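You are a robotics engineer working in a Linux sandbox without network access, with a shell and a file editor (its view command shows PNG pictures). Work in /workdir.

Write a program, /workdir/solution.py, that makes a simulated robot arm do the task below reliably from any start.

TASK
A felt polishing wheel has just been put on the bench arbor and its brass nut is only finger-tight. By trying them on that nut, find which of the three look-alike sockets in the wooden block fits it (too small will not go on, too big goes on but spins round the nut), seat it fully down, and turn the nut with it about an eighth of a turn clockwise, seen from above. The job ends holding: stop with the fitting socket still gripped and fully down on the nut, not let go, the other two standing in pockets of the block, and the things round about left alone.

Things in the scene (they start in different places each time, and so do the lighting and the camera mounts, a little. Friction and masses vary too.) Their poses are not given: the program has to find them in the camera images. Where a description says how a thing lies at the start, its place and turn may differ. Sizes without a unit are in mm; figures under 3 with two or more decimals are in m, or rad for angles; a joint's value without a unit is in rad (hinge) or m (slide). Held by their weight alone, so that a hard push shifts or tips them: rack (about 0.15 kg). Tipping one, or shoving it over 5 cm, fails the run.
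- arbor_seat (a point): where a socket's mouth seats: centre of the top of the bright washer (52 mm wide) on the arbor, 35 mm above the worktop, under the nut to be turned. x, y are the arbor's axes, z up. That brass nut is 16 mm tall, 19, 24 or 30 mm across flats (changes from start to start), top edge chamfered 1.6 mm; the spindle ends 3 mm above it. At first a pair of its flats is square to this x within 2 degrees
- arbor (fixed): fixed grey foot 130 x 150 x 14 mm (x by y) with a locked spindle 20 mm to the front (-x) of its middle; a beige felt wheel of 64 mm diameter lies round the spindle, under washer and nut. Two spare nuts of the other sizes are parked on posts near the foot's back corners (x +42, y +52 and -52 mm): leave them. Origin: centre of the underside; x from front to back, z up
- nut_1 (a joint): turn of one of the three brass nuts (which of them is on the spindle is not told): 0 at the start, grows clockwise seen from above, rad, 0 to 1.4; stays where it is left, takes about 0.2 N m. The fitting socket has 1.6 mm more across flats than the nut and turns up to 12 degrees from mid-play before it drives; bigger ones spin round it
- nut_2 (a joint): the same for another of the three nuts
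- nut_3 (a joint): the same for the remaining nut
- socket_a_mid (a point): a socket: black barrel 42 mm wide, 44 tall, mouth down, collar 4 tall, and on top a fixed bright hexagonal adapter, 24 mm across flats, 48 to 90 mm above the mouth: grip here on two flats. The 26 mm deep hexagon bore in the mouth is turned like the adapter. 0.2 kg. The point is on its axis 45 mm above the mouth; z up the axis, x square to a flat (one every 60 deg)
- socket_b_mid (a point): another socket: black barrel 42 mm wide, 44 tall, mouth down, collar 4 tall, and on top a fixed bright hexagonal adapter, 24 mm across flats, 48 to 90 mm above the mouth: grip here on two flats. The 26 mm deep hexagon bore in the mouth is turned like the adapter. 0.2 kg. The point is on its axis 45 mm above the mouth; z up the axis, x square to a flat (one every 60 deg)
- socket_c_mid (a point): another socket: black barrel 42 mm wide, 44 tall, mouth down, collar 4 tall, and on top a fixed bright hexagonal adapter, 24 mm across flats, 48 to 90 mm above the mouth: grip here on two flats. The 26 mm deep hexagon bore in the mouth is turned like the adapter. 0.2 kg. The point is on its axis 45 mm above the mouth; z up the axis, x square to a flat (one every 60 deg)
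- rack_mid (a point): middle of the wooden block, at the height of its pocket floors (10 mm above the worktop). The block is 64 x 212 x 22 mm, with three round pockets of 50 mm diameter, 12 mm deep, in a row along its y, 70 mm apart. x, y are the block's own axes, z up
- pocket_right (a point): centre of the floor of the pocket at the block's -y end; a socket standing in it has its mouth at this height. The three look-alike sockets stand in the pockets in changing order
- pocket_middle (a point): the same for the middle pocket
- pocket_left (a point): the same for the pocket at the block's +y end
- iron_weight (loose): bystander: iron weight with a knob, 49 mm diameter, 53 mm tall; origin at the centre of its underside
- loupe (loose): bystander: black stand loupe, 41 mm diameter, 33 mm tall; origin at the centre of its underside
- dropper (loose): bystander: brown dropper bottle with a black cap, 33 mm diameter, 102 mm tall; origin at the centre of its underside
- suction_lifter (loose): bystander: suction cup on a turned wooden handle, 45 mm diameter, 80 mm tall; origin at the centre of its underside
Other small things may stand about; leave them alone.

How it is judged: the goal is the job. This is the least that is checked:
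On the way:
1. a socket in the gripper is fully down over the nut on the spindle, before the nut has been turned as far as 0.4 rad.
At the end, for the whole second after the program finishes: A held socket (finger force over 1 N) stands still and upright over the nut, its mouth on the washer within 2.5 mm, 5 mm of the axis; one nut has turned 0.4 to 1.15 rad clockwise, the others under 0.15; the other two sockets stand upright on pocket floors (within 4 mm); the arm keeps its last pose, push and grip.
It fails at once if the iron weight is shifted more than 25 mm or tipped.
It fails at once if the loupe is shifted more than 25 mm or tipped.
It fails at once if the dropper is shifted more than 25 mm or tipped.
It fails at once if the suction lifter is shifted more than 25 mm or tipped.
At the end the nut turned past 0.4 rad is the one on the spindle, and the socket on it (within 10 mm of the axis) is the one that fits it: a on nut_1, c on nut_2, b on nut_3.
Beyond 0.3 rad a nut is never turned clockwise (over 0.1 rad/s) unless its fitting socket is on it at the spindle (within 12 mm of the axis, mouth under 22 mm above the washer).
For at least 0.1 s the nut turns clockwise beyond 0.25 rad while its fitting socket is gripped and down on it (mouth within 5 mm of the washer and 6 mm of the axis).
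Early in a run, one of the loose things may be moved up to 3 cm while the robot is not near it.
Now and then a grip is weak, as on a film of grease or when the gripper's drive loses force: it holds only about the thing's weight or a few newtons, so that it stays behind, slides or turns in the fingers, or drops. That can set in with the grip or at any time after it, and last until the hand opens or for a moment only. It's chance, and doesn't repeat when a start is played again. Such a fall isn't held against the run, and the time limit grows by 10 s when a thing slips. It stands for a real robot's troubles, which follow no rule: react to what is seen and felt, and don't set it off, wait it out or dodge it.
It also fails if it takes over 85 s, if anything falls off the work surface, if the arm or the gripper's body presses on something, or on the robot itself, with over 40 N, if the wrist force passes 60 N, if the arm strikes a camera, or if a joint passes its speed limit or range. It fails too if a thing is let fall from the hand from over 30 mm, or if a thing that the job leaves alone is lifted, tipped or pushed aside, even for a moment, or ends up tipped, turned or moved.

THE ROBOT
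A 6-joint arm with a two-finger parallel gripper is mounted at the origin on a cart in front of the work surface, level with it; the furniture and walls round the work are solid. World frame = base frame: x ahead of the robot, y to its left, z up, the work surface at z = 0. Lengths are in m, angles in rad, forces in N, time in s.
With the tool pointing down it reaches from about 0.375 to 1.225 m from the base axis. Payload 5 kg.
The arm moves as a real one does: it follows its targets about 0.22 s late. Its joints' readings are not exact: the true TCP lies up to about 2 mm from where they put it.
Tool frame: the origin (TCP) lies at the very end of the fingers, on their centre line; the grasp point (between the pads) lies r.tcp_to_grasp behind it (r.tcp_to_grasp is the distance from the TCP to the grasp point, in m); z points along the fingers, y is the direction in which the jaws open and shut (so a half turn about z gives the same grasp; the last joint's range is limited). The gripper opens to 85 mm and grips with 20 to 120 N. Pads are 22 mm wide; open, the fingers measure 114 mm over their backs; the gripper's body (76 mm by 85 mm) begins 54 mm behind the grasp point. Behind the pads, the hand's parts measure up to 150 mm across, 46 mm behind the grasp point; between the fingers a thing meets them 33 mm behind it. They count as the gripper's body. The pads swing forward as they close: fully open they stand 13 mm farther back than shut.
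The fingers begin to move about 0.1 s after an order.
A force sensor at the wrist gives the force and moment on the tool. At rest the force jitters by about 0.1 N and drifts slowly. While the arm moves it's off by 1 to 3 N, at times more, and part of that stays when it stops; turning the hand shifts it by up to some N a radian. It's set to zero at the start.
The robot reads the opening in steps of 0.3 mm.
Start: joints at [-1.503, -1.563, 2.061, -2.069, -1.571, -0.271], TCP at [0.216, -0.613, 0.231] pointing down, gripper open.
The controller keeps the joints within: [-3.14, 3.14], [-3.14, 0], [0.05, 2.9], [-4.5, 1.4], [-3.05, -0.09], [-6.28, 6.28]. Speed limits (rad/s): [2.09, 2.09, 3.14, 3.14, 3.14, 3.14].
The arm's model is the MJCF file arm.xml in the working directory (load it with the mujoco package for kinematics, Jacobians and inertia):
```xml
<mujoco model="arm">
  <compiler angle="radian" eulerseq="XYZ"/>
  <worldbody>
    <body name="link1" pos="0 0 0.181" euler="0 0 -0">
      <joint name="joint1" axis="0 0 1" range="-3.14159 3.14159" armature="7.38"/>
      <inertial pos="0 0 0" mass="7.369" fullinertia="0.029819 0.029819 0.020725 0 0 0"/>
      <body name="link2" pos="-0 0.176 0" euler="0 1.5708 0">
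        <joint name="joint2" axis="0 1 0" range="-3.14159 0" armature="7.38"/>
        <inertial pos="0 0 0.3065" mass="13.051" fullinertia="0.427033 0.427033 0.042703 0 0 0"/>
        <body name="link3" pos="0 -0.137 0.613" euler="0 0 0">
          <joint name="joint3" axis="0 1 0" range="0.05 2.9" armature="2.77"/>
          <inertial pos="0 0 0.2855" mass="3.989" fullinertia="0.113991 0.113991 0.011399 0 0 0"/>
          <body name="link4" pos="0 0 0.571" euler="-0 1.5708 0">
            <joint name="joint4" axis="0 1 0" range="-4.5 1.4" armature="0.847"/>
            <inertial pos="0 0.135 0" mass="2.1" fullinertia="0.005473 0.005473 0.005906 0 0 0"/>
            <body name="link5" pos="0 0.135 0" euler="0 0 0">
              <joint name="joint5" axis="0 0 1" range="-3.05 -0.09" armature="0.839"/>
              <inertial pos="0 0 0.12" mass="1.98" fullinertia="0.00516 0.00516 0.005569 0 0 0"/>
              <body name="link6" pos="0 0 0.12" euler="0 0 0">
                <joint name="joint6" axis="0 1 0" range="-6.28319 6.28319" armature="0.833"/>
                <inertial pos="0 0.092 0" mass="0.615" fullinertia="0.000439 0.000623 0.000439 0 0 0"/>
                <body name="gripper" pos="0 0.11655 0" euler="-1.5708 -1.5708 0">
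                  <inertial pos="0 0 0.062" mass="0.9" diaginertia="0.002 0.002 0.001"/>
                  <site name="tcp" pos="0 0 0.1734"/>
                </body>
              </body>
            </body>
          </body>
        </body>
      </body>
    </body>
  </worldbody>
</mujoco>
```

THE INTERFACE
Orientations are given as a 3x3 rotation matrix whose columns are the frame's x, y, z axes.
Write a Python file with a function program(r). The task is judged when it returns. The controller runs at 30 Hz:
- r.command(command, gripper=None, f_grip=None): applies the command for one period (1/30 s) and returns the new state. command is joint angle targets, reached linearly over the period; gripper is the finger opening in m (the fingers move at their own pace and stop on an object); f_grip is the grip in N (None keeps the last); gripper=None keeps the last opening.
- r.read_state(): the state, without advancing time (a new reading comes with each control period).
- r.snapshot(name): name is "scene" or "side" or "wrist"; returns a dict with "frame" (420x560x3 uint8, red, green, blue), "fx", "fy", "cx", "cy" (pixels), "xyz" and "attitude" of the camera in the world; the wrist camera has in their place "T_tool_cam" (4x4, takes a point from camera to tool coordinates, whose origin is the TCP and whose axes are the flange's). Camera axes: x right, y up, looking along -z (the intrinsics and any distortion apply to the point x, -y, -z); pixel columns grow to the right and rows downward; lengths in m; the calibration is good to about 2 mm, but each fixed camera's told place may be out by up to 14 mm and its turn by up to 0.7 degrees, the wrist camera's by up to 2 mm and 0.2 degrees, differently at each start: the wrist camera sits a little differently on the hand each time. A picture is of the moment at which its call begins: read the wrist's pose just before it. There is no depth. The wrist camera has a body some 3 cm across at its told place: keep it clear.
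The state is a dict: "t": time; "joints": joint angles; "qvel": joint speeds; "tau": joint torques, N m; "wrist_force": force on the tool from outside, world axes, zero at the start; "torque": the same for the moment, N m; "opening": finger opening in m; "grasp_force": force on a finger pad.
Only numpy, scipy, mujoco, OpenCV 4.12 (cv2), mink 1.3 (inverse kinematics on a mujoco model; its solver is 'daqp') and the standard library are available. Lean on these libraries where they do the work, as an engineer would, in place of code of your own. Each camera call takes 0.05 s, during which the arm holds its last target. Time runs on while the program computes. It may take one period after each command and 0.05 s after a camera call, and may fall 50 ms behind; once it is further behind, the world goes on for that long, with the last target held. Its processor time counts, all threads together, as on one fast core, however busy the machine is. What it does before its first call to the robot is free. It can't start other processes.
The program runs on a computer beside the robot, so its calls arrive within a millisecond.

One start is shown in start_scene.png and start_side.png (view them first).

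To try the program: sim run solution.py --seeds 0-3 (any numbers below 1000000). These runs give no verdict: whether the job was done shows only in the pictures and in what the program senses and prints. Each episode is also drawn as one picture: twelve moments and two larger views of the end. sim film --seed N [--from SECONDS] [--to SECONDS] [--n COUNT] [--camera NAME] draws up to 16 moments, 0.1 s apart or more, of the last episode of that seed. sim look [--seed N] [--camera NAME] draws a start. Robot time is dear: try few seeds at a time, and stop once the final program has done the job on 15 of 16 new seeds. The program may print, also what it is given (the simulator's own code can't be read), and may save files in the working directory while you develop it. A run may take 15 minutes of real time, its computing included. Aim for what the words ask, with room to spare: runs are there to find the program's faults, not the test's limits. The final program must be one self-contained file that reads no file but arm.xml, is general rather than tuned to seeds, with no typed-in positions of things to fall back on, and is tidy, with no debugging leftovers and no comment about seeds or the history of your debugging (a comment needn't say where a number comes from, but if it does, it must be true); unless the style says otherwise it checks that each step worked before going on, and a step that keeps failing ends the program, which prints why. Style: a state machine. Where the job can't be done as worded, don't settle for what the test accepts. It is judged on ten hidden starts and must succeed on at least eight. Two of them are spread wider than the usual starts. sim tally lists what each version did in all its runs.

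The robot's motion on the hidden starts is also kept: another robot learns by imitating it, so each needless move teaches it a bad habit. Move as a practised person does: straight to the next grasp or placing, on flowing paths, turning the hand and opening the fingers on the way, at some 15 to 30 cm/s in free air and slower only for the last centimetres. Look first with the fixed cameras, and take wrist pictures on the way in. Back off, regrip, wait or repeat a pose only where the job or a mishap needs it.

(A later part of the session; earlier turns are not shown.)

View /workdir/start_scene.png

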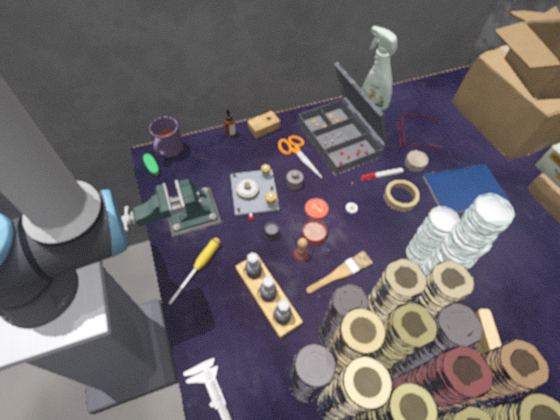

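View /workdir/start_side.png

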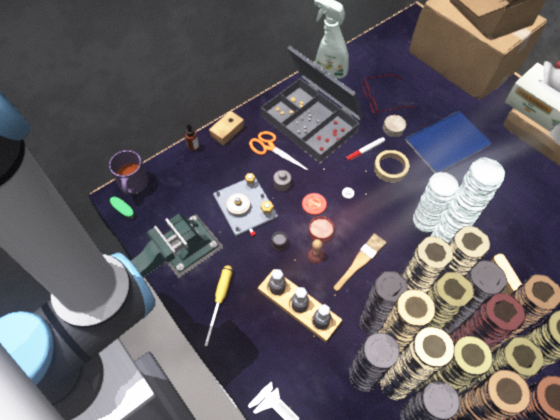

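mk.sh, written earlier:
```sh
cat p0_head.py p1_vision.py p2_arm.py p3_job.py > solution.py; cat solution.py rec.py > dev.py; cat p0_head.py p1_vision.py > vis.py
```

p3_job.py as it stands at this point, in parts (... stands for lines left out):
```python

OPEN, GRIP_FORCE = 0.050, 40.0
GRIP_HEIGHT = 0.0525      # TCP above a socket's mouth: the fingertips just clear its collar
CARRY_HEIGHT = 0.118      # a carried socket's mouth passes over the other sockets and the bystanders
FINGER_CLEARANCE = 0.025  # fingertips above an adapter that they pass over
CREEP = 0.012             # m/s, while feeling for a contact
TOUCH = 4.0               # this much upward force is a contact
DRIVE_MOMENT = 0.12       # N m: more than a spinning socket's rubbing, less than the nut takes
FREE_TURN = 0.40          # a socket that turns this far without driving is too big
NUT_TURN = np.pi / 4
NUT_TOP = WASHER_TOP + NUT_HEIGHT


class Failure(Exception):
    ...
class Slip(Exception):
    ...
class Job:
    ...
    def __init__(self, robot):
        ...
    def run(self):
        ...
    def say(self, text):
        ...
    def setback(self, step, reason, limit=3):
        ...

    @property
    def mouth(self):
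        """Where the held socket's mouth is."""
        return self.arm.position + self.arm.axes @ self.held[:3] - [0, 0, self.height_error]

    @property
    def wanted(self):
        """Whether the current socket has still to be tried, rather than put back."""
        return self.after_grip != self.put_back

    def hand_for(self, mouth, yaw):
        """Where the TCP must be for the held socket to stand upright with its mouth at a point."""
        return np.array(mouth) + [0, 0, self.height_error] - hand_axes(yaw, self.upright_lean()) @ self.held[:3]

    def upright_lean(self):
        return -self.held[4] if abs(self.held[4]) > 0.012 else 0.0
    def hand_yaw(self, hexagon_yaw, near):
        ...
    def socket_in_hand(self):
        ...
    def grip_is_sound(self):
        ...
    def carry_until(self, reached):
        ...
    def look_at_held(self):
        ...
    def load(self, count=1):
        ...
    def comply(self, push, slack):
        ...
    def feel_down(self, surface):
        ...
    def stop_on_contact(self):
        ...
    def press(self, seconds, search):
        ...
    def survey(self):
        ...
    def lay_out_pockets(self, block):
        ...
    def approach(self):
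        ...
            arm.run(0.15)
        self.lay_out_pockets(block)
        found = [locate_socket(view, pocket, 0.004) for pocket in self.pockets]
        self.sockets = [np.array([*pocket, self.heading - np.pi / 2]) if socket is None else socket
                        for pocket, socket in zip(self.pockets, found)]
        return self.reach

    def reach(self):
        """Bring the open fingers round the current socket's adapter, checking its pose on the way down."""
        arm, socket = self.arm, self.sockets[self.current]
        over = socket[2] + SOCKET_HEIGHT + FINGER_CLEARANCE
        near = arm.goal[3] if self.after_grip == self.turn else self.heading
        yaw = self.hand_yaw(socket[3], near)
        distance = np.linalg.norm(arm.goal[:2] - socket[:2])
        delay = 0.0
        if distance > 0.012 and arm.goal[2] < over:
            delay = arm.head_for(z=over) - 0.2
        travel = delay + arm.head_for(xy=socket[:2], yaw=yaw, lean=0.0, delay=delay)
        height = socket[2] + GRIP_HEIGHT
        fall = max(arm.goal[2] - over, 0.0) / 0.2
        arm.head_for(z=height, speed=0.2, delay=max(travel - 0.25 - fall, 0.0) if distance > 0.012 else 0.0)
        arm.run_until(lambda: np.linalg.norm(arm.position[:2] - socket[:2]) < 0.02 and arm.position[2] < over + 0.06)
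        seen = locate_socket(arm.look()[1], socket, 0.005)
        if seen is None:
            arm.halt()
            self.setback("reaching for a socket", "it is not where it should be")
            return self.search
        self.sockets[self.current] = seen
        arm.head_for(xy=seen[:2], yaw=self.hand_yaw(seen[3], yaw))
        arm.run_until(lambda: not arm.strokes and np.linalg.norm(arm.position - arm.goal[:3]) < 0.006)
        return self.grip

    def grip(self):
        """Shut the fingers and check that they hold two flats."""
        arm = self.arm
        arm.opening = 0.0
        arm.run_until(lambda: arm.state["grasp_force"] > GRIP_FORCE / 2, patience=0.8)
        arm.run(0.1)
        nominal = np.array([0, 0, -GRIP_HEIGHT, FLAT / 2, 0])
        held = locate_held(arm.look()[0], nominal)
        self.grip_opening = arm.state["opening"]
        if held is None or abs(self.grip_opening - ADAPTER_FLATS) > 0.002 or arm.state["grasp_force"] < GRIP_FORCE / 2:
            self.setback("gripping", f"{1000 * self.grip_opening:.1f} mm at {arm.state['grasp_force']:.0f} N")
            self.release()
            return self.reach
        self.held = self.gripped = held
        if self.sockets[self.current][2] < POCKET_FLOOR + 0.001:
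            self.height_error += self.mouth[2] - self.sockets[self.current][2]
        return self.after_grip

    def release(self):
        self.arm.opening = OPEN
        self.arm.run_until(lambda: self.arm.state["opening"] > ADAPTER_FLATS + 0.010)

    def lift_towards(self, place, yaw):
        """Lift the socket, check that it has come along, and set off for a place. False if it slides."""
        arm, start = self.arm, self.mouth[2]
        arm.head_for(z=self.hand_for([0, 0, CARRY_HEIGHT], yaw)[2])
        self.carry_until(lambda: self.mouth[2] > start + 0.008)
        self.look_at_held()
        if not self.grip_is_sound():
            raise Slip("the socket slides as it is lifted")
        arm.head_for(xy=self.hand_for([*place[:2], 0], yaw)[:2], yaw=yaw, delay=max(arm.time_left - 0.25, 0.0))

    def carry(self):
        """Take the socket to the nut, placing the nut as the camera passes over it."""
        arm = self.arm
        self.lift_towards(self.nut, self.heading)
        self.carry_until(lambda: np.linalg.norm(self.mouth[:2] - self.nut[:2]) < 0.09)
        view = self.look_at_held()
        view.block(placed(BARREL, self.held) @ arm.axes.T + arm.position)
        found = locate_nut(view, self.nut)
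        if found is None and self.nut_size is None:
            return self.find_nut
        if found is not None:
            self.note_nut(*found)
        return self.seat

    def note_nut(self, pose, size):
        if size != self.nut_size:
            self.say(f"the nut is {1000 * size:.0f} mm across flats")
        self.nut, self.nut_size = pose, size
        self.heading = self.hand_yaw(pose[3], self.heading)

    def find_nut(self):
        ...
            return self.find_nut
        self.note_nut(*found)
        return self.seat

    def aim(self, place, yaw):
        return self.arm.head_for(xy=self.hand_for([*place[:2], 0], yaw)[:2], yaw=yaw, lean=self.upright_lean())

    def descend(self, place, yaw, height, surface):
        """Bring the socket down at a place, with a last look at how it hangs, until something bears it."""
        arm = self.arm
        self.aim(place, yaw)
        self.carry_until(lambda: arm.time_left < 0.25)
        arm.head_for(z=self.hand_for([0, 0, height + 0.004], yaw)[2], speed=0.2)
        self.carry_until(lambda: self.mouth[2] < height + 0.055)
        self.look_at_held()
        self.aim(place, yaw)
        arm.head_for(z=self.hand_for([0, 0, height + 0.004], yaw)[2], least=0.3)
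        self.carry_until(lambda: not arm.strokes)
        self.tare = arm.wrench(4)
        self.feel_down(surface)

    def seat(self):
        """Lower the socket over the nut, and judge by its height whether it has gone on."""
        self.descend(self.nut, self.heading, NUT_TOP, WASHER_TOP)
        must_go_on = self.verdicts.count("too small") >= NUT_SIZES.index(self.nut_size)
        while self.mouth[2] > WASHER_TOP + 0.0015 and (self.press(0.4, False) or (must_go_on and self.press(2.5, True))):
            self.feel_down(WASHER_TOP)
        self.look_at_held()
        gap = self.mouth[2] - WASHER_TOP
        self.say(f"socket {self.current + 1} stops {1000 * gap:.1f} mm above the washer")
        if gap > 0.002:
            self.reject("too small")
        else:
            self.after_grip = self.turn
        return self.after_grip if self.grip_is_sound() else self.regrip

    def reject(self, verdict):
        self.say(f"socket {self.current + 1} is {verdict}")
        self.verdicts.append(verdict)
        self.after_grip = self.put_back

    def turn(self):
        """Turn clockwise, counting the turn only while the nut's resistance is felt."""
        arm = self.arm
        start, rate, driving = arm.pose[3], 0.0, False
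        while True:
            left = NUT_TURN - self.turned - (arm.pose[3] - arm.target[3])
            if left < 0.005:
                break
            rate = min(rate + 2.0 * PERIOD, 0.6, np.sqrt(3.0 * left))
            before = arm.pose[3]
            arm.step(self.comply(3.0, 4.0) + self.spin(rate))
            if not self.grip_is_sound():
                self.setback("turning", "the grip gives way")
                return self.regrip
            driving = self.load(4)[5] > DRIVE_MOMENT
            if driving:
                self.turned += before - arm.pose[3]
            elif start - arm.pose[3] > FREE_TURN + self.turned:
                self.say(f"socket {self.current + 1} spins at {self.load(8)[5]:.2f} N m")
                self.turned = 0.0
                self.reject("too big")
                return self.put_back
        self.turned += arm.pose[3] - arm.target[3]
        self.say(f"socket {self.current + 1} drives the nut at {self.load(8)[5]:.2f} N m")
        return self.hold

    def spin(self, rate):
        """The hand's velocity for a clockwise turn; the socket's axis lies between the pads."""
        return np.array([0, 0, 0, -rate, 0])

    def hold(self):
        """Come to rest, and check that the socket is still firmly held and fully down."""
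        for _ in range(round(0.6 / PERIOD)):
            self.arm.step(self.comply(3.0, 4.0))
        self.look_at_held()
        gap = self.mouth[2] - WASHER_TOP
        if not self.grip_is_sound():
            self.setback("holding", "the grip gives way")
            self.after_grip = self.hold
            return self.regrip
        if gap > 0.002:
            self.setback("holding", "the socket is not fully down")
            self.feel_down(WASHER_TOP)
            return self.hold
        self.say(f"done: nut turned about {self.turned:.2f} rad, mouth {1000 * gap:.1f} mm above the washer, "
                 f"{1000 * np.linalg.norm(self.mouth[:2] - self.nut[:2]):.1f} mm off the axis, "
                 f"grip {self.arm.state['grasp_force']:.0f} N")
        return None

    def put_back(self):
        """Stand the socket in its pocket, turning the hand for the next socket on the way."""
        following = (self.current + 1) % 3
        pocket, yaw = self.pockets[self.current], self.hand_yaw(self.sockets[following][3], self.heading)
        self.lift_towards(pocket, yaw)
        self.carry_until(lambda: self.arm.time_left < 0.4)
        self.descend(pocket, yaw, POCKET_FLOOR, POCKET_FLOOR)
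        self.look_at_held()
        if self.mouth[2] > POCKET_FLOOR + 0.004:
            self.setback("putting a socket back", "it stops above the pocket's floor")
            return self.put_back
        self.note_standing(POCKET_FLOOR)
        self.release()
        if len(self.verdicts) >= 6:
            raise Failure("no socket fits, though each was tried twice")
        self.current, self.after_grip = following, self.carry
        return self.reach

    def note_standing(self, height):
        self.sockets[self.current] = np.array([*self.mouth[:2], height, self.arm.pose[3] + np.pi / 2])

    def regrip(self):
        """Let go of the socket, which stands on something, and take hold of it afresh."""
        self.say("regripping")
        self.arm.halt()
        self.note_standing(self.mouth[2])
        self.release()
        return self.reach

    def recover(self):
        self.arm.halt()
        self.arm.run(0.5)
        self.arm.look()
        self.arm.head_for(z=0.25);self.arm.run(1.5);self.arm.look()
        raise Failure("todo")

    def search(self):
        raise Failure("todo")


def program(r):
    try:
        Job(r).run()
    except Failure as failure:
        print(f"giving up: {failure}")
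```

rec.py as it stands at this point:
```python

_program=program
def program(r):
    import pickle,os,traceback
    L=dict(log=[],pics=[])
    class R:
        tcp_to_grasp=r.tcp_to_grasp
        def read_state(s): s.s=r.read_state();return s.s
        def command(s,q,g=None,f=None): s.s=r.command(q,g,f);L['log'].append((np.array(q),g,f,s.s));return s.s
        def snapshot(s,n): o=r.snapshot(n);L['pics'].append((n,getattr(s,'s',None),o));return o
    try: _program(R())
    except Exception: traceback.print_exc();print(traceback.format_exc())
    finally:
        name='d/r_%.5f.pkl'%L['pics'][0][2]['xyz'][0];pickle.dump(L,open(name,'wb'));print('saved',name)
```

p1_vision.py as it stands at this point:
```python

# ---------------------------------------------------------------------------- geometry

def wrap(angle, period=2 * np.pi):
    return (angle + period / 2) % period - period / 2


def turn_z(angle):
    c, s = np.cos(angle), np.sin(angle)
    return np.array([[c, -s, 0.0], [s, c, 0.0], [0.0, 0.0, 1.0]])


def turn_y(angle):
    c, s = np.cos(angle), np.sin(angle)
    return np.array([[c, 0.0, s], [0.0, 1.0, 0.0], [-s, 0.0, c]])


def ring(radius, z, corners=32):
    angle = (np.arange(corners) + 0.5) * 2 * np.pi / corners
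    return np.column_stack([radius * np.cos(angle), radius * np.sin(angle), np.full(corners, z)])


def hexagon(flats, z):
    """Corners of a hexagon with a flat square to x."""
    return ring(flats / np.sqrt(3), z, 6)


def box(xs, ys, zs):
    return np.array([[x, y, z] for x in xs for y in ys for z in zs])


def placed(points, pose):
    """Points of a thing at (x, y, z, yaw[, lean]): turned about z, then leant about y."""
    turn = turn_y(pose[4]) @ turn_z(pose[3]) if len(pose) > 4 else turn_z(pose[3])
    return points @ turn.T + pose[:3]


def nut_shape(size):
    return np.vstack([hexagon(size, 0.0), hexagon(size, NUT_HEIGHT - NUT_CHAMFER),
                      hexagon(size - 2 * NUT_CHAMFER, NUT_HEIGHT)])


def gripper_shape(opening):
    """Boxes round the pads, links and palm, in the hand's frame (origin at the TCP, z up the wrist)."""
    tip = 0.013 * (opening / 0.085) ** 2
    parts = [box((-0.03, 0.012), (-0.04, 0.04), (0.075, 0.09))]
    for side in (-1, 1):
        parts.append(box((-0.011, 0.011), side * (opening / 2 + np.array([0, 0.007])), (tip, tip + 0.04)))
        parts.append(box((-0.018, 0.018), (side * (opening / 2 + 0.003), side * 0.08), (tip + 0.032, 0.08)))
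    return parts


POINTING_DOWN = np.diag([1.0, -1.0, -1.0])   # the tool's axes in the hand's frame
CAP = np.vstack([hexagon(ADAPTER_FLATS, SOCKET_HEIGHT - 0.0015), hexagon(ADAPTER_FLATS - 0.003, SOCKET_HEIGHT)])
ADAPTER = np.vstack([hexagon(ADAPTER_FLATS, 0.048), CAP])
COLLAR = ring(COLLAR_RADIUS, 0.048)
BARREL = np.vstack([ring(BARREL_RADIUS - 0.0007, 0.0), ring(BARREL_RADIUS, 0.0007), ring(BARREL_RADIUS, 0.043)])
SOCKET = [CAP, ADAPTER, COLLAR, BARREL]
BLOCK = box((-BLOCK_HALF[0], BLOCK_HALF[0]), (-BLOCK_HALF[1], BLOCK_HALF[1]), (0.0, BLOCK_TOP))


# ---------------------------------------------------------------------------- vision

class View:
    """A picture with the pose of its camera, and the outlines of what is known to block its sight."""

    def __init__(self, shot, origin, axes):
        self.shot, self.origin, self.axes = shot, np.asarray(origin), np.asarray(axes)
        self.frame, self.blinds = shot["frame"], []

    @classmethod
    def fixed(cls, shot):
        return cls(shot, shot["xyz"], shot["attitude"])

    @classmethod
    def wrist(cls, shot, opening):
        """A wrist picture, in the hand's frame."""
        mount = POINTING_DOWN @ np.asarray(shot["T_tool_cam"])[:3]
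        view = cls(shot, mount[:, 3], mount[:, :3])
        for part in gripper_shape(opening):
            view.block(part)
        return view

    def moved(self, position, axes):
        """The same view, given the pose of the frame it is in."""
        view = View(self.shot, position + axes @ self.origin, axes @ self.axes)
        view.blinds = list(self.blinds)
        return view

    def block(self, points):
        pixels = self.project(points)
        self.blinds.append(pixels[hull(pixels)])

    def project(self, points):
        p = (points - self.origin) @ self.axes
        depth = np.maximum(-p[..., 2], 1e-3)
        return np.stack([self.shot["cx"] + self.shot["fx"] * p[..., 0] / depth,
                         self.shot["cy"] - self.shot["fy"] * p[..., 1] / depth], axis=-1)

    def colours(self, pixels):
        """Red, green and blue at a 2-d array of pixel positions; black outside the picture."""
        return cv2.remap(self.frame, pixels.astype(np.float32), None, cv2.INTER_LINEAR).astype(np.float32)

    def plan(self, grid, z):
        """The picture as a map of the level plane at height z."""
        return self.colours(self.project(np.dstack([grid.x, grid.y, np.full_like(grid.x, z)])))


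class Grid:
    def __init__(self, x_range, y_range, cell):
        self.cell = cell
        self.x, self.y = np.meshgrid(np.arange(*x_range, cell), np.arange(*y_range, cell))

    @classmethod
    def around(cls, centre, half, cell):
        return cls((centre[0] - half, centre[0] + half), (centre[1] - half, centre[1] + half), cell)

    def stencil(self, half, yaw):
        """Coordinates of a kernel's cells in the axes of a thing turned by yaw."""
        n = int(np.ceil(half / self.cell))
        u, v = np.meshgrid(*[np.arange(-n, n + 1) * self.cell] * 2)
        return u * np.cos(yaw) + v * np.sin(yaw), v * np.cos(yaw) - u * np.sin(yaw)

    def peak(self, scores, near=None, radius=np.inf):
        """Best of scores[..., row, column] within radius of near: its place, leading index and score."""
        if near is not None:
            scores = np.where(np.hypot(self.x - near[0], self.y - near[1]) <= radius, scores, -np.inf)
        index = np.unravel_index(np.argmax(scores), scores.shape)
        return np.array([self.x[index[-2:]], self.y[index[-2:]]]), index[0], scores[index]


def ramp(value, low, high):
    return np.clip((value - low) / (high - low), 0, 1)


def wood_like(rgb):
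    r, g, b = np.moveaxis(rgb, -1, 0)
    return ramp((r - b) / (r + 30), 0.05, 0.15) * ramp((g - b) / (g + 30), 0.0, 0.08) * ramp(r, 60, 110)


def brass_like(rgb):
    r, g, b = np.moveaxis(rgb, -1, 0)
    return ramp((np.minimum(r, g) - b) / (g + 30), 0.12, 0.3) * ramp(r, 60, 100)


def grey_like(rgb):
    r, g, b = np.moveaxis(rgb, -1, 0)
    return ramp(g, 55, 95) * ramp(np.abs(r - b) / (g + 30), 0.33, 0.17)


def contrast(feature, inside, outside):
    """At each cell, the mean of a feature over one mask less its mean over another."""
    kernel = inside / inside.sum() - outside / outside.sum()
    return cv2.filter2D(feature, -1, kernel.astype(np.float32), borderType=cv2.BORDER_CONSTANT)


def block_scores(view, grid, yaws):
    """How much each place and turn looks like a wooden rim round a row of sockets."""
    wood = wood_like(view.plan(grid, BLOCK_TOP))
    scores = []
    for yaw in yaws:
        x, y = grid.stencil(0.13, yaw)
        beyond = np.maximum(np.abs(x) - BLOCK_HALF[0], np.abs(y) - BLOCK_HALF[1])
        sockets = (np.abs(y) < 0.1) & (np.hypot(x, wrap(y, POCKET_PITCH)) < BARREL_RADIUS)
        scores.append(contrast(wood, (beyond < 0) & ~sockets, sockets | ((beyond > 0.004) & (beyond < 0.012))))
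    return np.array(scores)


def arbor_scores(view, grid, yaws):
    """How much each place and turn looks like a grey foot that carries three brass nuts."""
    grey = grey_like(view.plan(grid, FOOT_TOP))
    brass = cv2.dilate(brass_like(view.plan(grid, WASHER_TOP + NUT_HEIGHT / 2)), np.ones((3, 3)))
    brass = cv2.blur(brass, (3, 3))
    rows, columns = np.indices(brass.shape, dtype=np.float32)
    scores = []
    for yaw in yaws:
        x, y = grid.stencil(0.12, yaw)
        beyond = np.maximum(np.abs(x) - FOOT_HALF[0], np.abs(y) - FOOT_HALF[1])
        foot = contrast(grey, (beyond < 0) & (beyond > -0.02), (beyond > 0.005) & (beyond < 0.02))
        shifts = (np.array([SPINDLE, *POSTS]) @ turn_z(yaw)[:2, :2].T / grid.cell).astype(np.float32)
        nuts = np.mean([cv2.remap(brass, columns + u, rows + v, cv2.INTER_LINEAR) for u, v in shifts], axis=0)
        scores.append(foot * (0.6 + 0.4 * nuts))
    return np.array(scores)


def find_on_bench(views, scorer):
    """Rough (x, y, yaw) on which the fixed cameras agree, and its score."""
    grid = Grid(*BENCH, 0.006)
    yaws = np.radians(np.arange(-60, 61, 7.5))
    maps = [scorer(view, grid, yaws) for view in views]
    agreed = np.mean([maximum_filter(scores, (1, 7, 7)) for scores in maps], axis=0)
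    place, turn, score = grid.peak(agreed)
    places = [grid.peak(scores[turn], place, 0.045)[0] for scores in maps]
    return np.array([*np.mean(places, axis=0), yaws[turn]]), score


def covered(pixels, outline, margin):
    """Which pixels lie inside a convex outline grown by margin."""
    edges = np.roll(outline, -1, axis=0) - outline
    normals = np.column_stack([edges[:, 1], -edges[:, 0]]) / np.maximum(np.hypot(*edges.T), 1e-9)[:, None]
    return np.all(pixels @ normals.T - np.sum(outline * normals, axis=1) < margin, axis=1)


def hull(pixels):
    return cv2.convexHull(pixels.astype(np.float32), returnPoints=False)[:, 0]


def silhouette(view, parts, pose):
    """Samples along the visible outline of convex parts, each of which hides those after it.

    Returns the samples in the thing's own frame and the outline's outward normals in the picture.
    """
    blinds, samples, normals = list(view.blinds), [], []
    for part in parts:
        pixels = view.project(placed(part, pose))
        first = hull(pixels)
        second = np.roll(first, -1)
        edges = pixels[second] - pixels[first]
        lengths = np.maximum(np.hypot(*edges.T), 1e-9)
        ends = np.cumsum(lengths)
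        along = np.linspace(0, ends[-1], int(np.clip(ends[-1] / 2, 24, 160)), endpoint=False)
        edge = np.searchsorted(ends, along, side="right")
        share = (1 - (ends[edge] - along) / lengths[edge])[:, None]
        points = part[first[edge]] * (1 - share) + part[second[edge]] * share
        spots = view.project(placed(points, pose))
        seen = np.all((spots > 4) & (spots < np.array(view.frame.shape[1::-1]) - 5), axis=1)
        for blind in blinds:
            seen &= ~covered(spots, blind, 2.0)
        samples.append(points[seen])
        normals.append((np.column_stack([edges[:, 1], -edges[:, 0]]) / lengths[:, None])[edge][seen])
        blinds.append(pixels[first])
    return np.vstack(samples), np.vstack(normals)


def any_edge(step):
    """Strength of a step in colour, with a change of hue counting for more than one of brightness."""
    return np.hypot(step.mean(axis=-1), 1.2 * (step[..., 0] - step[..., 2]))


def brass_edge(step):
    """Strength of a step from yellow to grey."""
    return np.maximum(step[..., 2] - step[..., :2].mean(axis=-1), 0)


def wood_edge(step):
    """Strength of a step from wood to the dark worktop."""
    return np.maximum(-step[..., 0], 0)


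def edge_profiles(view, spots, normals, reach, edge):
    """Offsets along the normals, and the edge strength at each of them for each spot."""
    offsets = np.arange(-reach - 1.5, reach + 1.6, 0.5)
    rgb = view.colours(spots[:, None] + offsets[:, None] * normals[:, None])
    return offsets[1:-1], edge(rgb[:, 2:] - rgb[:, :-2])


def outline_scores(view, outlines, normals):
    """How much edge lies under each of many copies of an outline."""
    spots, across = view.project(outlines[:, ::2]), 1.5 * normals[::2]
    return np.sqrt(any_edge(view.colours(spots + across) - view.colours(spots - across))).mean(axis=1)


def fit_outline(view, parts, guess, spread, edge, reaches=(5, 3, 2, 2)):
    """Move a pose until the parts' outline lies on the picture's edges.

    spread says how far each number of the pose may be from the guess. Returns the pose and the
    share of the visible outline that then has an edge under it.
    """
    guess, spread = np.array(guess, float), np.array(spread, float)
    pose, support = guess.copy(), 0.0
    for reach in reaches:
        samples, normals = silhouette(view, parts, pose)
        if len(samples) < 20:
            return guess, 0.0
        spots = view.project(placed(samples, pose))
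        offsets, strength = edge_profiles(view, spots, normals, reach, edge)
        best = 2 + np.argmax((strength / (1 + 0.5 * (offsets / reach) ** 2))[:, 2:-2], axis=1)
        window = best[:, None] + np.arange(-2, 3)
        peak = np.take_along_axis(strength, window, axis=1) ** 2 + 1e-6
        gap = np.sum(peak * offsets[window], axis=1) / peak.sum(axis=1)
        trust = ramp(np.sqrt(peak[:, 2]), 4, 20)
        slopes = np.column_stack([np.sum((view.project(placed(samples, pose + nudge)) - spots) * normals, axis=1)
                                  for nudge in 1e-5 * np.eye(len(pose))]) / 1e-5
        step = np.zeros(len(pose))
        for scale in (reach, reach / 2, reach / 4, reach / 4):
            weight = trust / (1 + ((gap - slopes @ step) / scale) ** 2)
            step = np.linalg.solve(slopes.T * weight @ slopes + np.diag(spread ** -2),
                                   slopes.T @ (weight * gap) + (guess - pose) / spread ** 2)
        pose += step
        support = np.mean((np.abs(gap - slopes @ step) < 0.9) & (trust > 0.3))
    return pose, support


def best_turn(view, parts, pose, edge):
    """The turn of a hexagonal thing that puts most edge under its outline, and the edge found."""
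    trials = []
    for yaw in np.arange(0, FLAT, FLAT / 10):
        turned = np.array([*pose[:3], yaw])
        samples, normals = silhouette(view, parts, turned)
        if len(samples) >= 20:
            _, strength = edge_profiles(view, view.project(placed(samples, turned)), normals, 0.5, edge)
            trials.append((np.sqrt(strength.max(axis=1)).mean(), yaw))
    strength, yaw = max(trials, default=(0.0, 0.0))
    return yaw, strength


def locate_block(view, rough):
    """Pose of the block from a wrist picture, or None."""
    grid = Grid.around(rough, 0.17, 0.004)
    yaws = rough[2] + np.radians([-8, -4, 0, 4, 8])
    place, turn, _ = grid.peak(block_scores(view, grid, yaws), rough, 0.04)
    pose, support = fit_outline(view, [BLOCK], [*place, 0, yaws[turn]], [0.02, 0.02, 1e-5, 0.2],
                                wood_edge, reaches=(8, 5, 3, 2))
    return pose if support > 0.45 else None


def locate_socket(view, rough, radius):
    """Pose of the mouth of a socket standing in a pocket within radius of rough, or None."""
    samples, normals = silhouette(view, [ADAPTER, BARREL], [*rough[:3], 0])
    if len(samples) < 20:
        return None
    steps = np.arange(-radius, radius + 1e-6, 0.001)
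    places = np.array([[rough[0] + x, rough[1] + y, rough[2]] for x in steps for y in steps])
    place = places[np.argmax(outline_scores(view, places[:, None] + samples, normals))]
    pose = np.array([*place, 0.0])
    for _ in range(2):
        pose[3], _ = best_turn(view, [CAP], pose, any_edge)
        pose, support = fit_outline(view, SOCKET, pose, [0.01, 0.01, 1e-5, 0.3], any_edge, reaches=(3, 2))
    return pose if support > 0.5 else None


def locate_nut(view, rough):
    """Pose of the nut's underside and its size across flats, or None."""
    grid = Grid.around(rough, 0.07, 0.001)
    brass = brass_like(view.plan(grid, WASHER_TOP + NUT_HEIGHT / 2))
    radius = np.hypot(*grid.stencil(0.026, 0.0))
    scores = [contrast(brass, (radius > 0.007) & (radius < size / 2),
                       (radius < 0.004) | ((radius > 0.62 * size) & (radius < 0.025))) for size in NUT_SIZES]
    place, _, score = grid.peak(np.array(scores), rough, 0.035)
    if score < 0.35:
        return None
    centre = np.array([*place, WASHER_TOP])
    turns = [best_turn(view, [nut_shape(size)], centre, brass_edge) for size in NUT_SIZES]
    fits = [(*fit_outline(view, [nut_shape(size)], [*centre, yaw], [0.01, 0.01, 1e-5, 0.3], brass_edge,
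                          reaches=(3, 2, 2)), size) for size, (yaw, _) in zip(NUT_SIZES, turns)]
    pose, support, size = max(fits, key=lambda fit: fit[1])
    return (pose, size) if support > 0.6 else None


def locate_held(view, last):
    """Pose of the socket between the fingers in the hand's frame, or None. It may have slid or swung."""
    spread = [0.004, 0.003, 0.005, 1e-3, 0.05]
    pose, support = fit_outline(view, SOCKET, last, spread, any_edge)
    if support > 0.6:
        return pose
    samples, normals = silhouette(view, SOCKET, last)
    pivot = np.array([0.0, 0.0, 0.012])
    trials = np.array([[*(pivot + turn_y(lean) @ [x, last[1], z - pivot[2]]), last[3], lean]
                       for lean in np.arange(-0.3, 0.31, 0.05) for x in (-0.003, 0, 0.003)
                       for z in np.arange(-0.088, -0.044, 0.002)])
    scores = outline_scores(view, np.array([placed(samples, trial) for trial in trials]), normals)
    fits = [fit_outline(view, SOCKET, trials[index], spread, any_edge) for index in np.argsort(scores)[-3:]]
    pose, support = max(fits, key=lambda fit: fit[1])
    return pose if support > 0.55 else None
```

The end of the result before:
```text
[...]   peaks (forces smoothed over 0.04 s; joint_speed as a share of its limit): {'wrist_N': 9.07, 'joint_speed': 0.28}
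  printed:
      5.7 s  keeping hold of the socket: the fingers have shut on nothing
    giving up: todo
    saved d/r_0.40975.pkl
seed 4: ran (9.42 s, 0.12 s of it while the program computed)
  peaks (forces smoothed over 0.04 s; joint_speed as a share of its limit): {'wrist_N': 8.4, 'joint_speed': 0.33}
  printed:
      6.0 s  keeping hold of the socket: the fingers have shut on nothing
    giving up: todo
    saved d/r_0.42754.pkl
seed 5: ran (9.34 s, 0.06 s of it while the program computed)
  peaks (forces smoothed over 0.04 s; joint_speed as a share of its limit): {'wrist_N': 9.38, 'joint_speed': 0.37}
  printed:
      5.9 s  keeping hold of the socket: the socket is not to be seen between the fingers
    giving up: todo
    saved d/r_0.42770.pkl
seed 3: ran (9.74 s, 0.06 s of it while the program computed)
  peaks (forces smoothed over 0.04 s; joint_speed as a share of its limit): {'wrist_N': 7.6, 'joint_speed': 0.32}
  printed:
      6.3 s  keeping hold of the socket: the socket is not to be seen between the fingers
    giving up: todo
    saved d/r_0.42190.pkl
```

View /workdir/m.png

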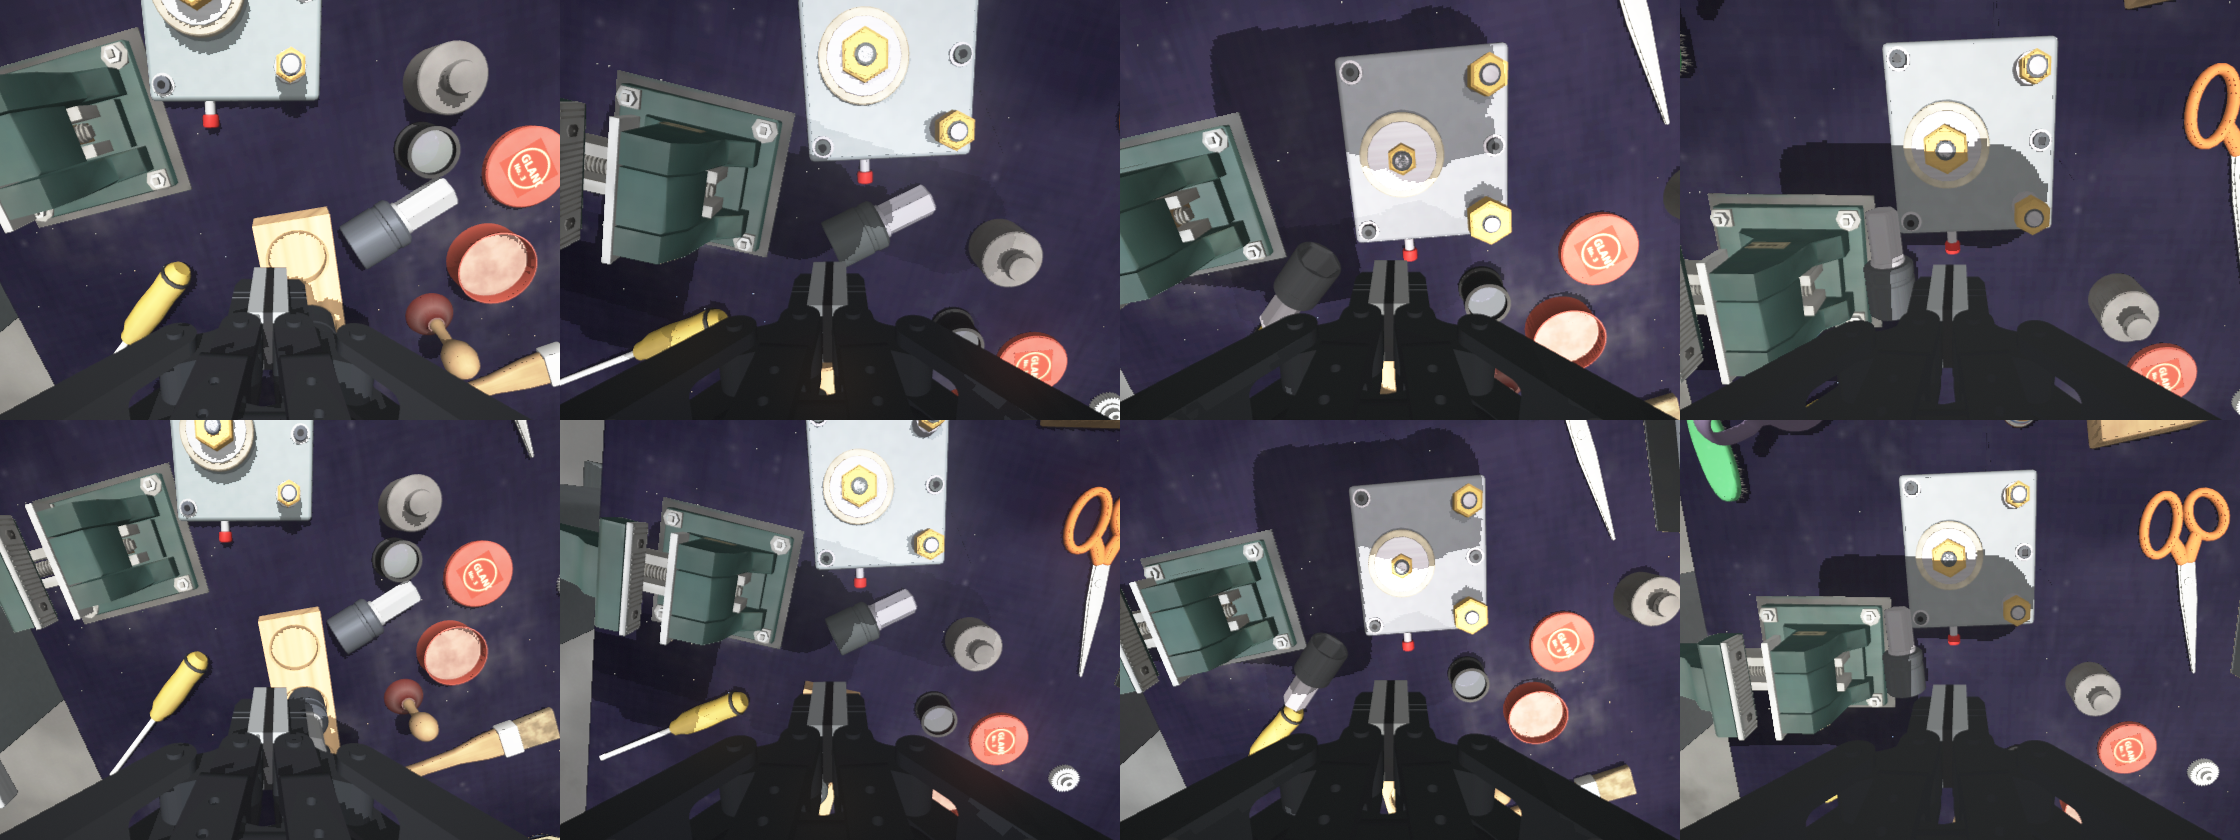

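```bash
cd /workdir; rm dd_*; python - <<'E'
s=open('p3_job.py').read()
def rep(a,b,new):
    global s
    i=s.index(a);j=s.index(b,i);s=s[:i]+new+s[j:]
rep("    @property\n    def wanted","    def hand_for","")
rep("    def reach(self)","    def grip(self)",'''    def reach(self):
        """Bring the open fingers round the current socket's adapter, checking its pose on the way down."""
        arm, socket = self.arm, self.sockets[self.current]
        over = socket[2] + SOCKET_HEIGHT + FINGER_CLEARANCE
        yaw = self.hand_yaw(socket[3], arm.goal[3] if self.on_nut(socket) else self.heading)
        if arm.goal[2] > over + 0.03:
            arm.head_for(xy=socket[:2], yaw=yaw, lean=0.0)
            arm.head_for(z=socket[2] + GRIP_HEIGHT, speed=0.22, delay=max(arm.time_left - 0.65, 0.0))
        elif np.linalg.norm(arm.goal[:2] - socket[:2]) > 0.015:
            arm.head_for(z=over)
            arm.head_for(xy=socket[:2], yaw=yaw, lean=0.0, delay=arm.time_left - 0.25)
            arm.head_for(z=socket[2] + GRIP_HEIGHT, speed=0.22, delay=arm.time_left - 0.27)
        arm.run_until(lambda: np.linalg.norm(arm.position[:2] - socket[:2]) < 0.02 and arm.position[2] < over + 0.06)
        seen = locate_socket(arm.look()[1], socket, 0.005)
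        if seen is None:
            arm.halt()
            self.setback("reaching for a socket", "it is not where it should be")
            return self.search
        self.sockets[self.current] = seen
        arm.head_for(xy=seen[:2], yaw=self.hand_yaw(seen[3], yaw), lean=0.0)
        arm.head_for(z=socket[2] + GRIP_HEIGHT, speed=0.15)
        arm.run_until(lambda: not arm.strokes and np.linalg.norm(arm.position - arm.goal[:3]) < 0.006)
        return self.grip

    def on_nut(self, socket):
        return np.linalg.norm(socket[:2] - self.nut[:2]) < 0.01

''')
rep("    def lift_towards","    def note_nut",'''    def lift_towards(self, place, yaw):
        """Lift the socket, check that it has come along, and set off for a place."""
        arm, start = self.arm, self.mouth[2]
        self.note_standing(start)
        arm.head_for(z=self.hand_for([0, 0, CARRY_HEIGHT], yaw)[2])
        self.carry_until(lambda: self.mouth[2] > start + 0.006)
        self.look_at_held()
        if not self.grip_is_sound():
            raise Slip("the socket slides as it is lifted")
        arm.head_for(xy=self.hand_for([*place[:2], 0], yaw)[:2], yaw=yaw, delay=max(arm.time_left - 0.42, 0.0))

    def carry(self):
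        """Take the socket to the nut, placing the nut as the camera passes over it."""
        arm = self.arm
        self.lift_towards(self.nut, self.heading)
        self.carry_until(lambda: np.linalg.norm(self.mouth[:2] - self.nut[:2]) < 0.095)
        view = self.look_at_held()
        view.block(placed(BARREL, self.held) @ arm.axes.T + arm.position)
        found = locate_nut(view, self.nut) if np.linalg.norm(self.mouth[:2] - self.nut[:2]) > 0.04 else None
        if found is not None:
            self.note_nut(*found)
        return self.find_nut if self.nut_size is None else self.seat

''')
rep("    def aim(","    def reject",'''    def descend(self, place, yaw, height, surface):
        """Bring the socket down at a place until something bears it, between height and surface."""
        arm = self.arm
        hover = [*place[:2], height + 0.003]
        arm.head_for(xy=self.hand_for(hover, yaw)[:2], yaw=yaw, lean=self.upright_lean())
        self.carry_until(lambda: arm.time_left < 0.48)
        arm.head_for(z=self.hand_for(hover, yaw)[2], speed=0.2)
        self.carry_until(lambda: self.mouth[2] < height + 0.058)
        self.look_at_held()
        *xy, z = self.hand_for(hover, yaw)
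        arm.head_for(xy=xy, z=z, lean=self.upright_lean(), least=0.3)
        self.tare = arm.wrench(10)
        self.carry_until(lambda: not arm.strokes or self.load()[2] > 2 * TOUCH)
        if self.load()[2] > 2 * TOUCH:
            self.stop_on_contact()
        else:
            self.tare = arm.wrench(4)
            self.feel_down(surface)
        self.look_at_held()

    def seat(self):
        """Lower the socket over the nut, and judge by its height whether it has gone on."""
        self.descend(self.nut, self.heading, NUT_TOP, WASHER_TOP)
        should_go_on = self.verdicts.count("too small") >= NUT_SIZES.index(self.nut_size)
        while self.mouth[2] > WASHER_TOP + SEATED:
            going_on = self.press(0.4, search=False) or (should_go_on and self.press(2.5, search=True))
            if going_on:
                self.feel_down(WASHER_TOP)
            self.look_at_held()
            if not going_on:
                break
        gap = self.mouth[2] - WASHER_TOP
        self.say(f"socket {self.current + 1} stops {1000 * gap:.1f} mm above the washer")
        if gap > SEATED:
            self.reject("too small")
        else:
            self.after_grip = self.turn
        return self.after_grip if self.grip_is_sound() else self.regrip

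''')
rep("    def turn(self)","    def hold(self)",'''    def turn(self):
        """Turn clockwise, counting the turn only while the nut's resistance is felt."""
        arm, rate, idle = self.arm, 0.0, 0.0
        while (left := NUT_TURN - self.turned - (arm.pose[3] - arm.target[3])) > 0.005:
            rate = min(rate + 2.0 * PERIOD, 0.6, np.sqrt(3.0 * left))
            before = arm.pose[3]
            arm.step(self.comply(FIRM_PUSH if self.turned > 0.1 else LIGHT_PUSH, 4.0) - [0, 0, 0, rate, 0])
            if not self.grip_is_sound():
                self.setback("turning", "the grip gives way")
                return self.regrip
            if self.load(4)[5] > DRIVE_MOMENT:
                self.turned += before - arm.pose[3]
            else:
                idle += before - arm.pose[3]
            if idle > FREE_TURN:
                self.say(f"socket {self.current + 1} spins at {self.load(8)[5]:.2f} N m")
                self.turned = 0.0
                self.reject("too big")
                return self.put_back
        self.turned += arm.pose[3] - arm.target[3]
        self.say(f"socket {self.current + 1} drives the nut at {self.load(8)[5]:.2f} N m after {idle:.2f} rad of play")
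        return self.hold

''')
s=s.replace("self.arm.step(self.comply(3.0, 4.0))","self.arm.step(self.comply(FIRM_PUSH, 4.0))").replace("if gap > 0.002:","if gap > SEATED:")
s=s.replace("DRIVE_MOMENT = 0.12 ","LIGHT_PUSH, FIRM_PUSH = 3.0, 7.0\nSEATED = 0.002            # a mouth this close to the washer is fully down\nDRIVE_MOMENT = 0.11 ")
rep("    def put_back","    def note_standing",'''    def put_back(self):
        """Stand the socket in its pocket, turning the hand for the next socket on the way."""
        pocket = self.pockets[self.current]
        yaw = self.hand_yaw(self.sockets[(self.current + 1) % 3][3], self.heading)
        self.lift_towards(pocket, yaw)
        self.descend(pocket, yaw, POCKET_FLOOR, POCKET_FLOOR)
        if self.mouth[2] > POCKET_FLOOR + 0.005:
            self.setback("putting a socket back", "it stops above the pocket's floor")
            return self.put_back if self.grip_is_sound() else self.regrip
        self.note_standing(POCKET_FLOOR)
        self.release()
        return self.next_socket

    def next_socket(self):
        if len(self.verdicts) >= 6:
            raise Failure("no socket fits, though each was tried twice")
        self.current, self.after_grip = (self.current + 1) % 3, self.carry
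        return self.reach

''')
rep("    def recover","def program",'''    def recover(self):
        """After a slip: set the socket down if it is still between the fingers, or else go after it."""
        arm, stand = self.arm, self.sockets[self.current]
        arm.halt()
        arm.base[2] = min(arm.base[2], arm.position[2] + 0.015)
        arm.run(0.35)
        held = locate_held(arm.look()[0], self.held) if self.socket_in_hand() else None
        above_stand = np.linalg.norm(self.mouth[:2] - stand[:2]) < 0.005
        if held is not None:
            self.held = held
            self.tare = arm.wrench(4)
            if not above_stand:
                self.gripped = held
                return self.after_grip
            hover = [*stand[:2], min(self.mouth[2], stand[2] + 0.003)]
            *xy, z = self.hand_for(hover, arm.goal[3])
            arm.head_for(xy=xy, z=z, lean=self.upright_lean(), speed=0.1)
            self.carry_until(lambda: not arm.strokes)
            self.look_at_held()
            if self.mouth[2] > stand[2] + 0.001:
                self.feel_down(stand[2])
                self.look_at_held()
            return self.regrip
        self.release()
        return self.reach if above_stand else self.search

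    def search(self):
        """Look from above for the current socket, standing in its pocket, on the nut or on the worktop."""
        arm, spot = self.arm, self.arm.position[:2].copy()
        arm.head_for(z=0.25, lean=0.0)
        arm.head_for(xy=spot - 0.05 * turn_z(arm.goal[3])[:2, 0], delay=max(arm.time_left - 0.4, 0.0))
        arm.run_until(lambda: False, patience=0.3)
        view = arm.look()[1]
        others = [socket for index, socket in enumerate(self.sockets) if index != self.current]
        for socket in others:
            view.block(placed(np.vstack(SOCKET), socket))
        pocket = self.pockets[self.current]
        seen = locate_stray(view, [pocket, self.nut[:3], [*self.nut[:2], NUT_TOP]], spot)
        if seen is None:
            raise Failure("the socket is lost or has fallen over")
        self.say(f"the socket stands at {np.round(seen[:3], 3)}")
        self.sockets[self.current] = seen
        if self.after_grip == self.put_back and np.linalg.norm(seen[:3] - pocket) < 0.006:
            return self.next_socket
        return self.reach


''')
s=s.replace('''        if self.sockets[self.current][2] < POCKET_FLOOR + 0.001:
            self.height_error += self.mouth[2] - self.sockets[self.current][2]
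''','''        if np.linalg.norm(self.mouth - self.pockets[self.current]) < 0.007:
            self.height_error += self.mouth[2] - POCKET_FLOOR
''')
open('p3_job.py','w').write(s)
s=open('p1_vision.py').read()
s=s.replace('''    """Pose of the mouth of a socket standing in a pocket within radius of rough, or None."""
''','''    """Pose of the mouth of a socket standing within radius of rough, or None."""
    pose, support = fit_socket(view, rough, radius)
    return pose if support > 0.55 else None


def fit_socket(view, rough, radius):
''').replace('''    if len(samples) < 20:
        return None
    steps''','''    if len(samples) < 40:
        return None, 0.0
    steps''').replace("    return pose if support > 0.5 else None\n",'''    return pose, support


def locate_stray(view, stands, spot):
    """Pose of a socket standing at one of some stands or on the worktop round a spot, or None."""
    grid = Grid.around(spot, 0.12, 0.002)
    places = np.column_stack([grid.x.ravel(), grid.y.ravel(), np.zeros(grid.x.size)])
    samples, normals = silhouette(view, [ADAPTER, BARREL], [*view.origin[:2], 0, 0])
    if len(samples) >= 40:
        scores = outline_scores(view, places[:, None] + samples[::2], normals[::2]).reshape(grid.x.shape)
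        peaks = np.where(scores == maximum_filter(scores, 9), scores, 0).ravel()
        stands = [*stands, *places[np.argsort(peaks)[-8:]]]
    pose, support = max((fit_socket(view, stand, 0.005) for stand in stands), key=lambda fit: fit[1])
    return pose if support > 0.7 else None
''')
open('p1_vision.py','w').write(s)
E
cat >> rec.py <<'E'
_lh=locate_held;_n=[]
def locate_held(v,l):
    o=_lh(v,l);_n.append(o);return o
_p2=program
def program(r):
    _p2(r);H=np.array([h for h in _n if h is not None]);print('held z',(H[:,2]*1000+52.5).round(1).tolist());print('held x',(H[:,0]*1000).round(1).tolist(),'y',H[0,1].round(4));print('lean',(H[:,4]*1000).round().astype(int).tolist())
E
sh mk.sh; sim run dev.py --seeds 6-13 | grep -v drawn
```

```text
seed 6: ran (12.03 s, 0.1 s of it while the program computed)
  peaks (forces smoothed over 0.04 s; joint_speed as a share of its limit): {'wrist_N': 12.14, 'joint_speed': 0.34}
  printed:
      5.7 s  the nut is 30 mm across flats
      8.3 s  socket 1 stops 0.1 mm above the washer
     10.1 s  socket 1 drives the nut at 0.31 N m after 0.12 rad of play
     10.7 s  done: nut turned about 0.78 rad, mouth -0.1 mm above the washer, 1.0 mm off the axis, grip 42 N
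    saved d/r_0.43659.pkl
    held z [0.8, 0.6, 0.6, 0.7, 0.7, 0.4]
    held x [-0.4, -0.4, -0.3, -0.2, -0.3, -0.6] y -0.0006
    lean [2, 0, 0, -1, -1, 2]
seed 7: ran (12.19 s, 0.06 s of it while the program computed)
  peaks (forces smoothed over 0.04 s; joint_speed as a share of its limit): {'wrist_N': 16.15, 'joint_speed': 0.3}
  printed:
      5.8 s  the nut is 30 mm across flats
      8.4 s  socket 1 stops 0.1 mm above the washer
     10.2 s  socket 1 drives the nut at 0.20 N m after 0.12 rad of play
     10.8 s  done: nut turned about 0.78 rad, mouth 0.5 mm above the washer, 0.6 mm off the axis, grip 40 N
    saved d/r_0.40090.pkl
    held z [0.3, 0.3, 1.0, 0.6, 0.4, 0.6]
    held x [-0.3, -0.2, 0.1, -0.1, -0.2, -0.2] y 0.0004
    lean [3, 2, 6, 6, 3, 5]
seed 8: ran (12.33 s, 0.07 s of it while the program computed)
  peaks (forces smoothed over 0.04 s; joint_speed as a share of its limit): {'wrist_N': 24.6, 'joint_speed': 0.43}
  printed:
      6.0 s  the nut is 30 mm across flats
      8.6 s  socket 1 stops 0.1 mm above the washer
     10.4 s  socket 1 drives the nut at 0.13 N m after 0.10 rad of play
     11.0 s  done: nut turned about 0.78 rad, mouth 0.3 mm above the washer, 1.1 mm off the axis, grip 40 N
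    saved d/r_0.40671.pkl
    held z [-0.1, -0.2, -0.2, -0.2, -0.2, -0.2]
    held x [-0.7, -0.8, -0.9, -0.7, -1.0, -1.0] y 0.0006
    lean [3, 4, 4, 2, 6, 5]
seed 9: ran (13.32 s, 0.07 s of it while the program computed)
  peaks (forces smoothed over 0.04 s; joint_speed as a share of its limit): {'wrist_N': 13.59, 'joint_speed': 0.33}
  printed:
      5.7 s  finding the nut: its outline is not to be seen
      6.9 s  the nut is 24 mm across flats
      9.5 s  socket 1 stops 0.2 mm above the washer
     11.4 s  socket 1 drives the nut at 0.25 N m after 0.16 rad of play
     12.0 s  done: nut turned about 0.78 rad, mouth 0.5 mm above the washer, 1.2 mm off the axis, grip 41 N
    saved d/r_0.40862.pkl
    held z [-0.2, -0.2, 0.0, -0.0, -0.1, -0.0, 0.1]
    held x [-0.7, -0.8, -0.8, -0.8, -0.8, -0.7, -1.0] y -0.0007
    lean [-3, -3, -1, -2, -2, -2, 2]
seed 10: ran (20.4 s, 0.07 s of it while the program computed)
  peaks (forces smoothed over 0.04 s; joint_speed as a share of its limit): {'wrist_N': 18.91, 'joint_speed': 0.32}
  printed:
      5.8 s  the nut is 30 mm across flats
      7.5 s  socket 1 stops 16.0 mm above the washer
      7.5 s  socket 1 is too small
     16.6 s  socket 2 stops -0.1 mm above the washer
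     18.4 s  socket 2 drives the nut at 0.25 N m after 0.12 rad of play
     19.1 s  done: nut turned about 0.78 rad, mouth 0.3 mm above the washer, 1.0 mm off the axis, grip 40 N
    saved d/r_0.40370.pkl
    held z [-1.4, -1.6, -1.8, -1.4, -1.4, -1.5, -1.4, -1.4, -1.5, -1.4, -1.4, -1.3, -1.2, -1.2, -1.2]
    held x [-0.9, -1.0, -0.8, -0.9, -0.8, -0.8, -0.8, -0.9, -0.8, -0.8, -0.8, -0.6, -0.7, -0.7, -0.8] y 0.0012
    lean [1, 1, -2, 1, 0, 0, 0, 1, -1, -1, 0, -1, 0, -1, 1]
seed 11: ran (13.87 s, 0.07 s of it while the program computed)
  peaks (forces smoothed over 0.04 s; joint_speed as a share of its limit): {'wrist_N': 34.92, 'joint_speed': 0.36}
  printed:
      5.9 s  the nut is 19 mm across flats
      9.7 s  socket 1 stops 0.1 mm above the washer
     11.9 s  socket 1 drives the nut at 0.23 N m after 0.35 rad of play
     12.5 s  done: nut turned about 0.78 rad, mouth 0.2 mm above the washer, 2.7 mm off the axis, grip 42 N
    saved d/r_0.40282.pkl
    held z [-0.9, -1.0, -0.8, -0.9, -1.0, -1.0, -0.8, -1.2]
    held x [-1.4, -1.6, -1.3, -1.4, -2.1, -2.1, -2.1, -1.8] y -0.0006
    lean [4, 5, 4, 4, 12, 12, 12, 6]
seed 12: ran (20.84 s, 0.07 s of it while the program computed)
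  peaks (forces smoothed over 0.04 s; joint_speed as a share of its limit): {'wrist_N': 23.16, 'joint_speed': 0.37}
  printed:
      5.9 s  the nut is 24 mm across flats
      7.8 s  socket 1 stops 14.8 mm above the washer
      7.8 s  socket 1 is too small
     17.0 s  socket 2 stops -0.0 mm above the washer
     18.9 s  socket 2 drives the nut at 0.21 N m after 0.16 rad of play
     19.5 s  done: nut turned about 0.78 rad, mouth 0.3 mm above the washer, 1.1 mm off the axis, grip 40 N
    saved d/r_0.43180.pkl
    held z [0.6, 0.6, 0.5, 0.5, 0.5, 0.5, 0.4, -2.4, -2.3, 0.6, 0.6, 0.6, 0.6, 0.6, 0.5]
    held x [-0.4, -0.4, -0.2, -0.3, -0.6, -0.4, -0.3, 0.2, 0.1, 0.1, 0.1, 0.2, 0.1, 0.2, 0.1] y 0.0001
    lean [0, -1, -3, -2, 1, -1, -3, -9, -6, 0, 0, -1, 0, -2, 0]
seed 13: ran (22.16 s, 0.07 s of it while the program computed)
  peaks (forces smoothed over 0.04 s; joint_speed as a share of its limit): {'wrist_N': 14.94, 'joint_speed': 0.3}
  printed:
      5.8 s  the nut is 24 mm across flats
      8.5 s  socket 1 stops 0.1 mm above the washer
      9.6 s  socket 1 spins at -0.00 N m
      9.6 s  socket 1 is too big
     18.4 s  socket 2 stops 0.2 mm above the washer
     20.2 s  socket 2 drives the nut at 0.17 N m after 0.16 rad of play
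     20.8 s  done: nut turned about 0.78 rad, mouth -0.1 mm above the washer, 1.6 mm off the axis, grip 42 N
    saved d/r_0.41760.pkl
    held z [0.7, 0.7, 2.4, 0.4, 1.0, 1.0, 1.0, 1.8, 0.4, 0.2, 0.3, 0.1, 0.6, 0.1]
    held x [-0.6, -0.5, 0.0, -0.5, -0.5, -0.6, -0.6, -0.9, -0.2, -0.3, -0.1, -0.3, -0.2, -0.4] y -0.001
    lean [-1, -2, 9, -4, -3, -7, -6, 2, -4, -6, -6, -6, -4, -4]
8 run
```

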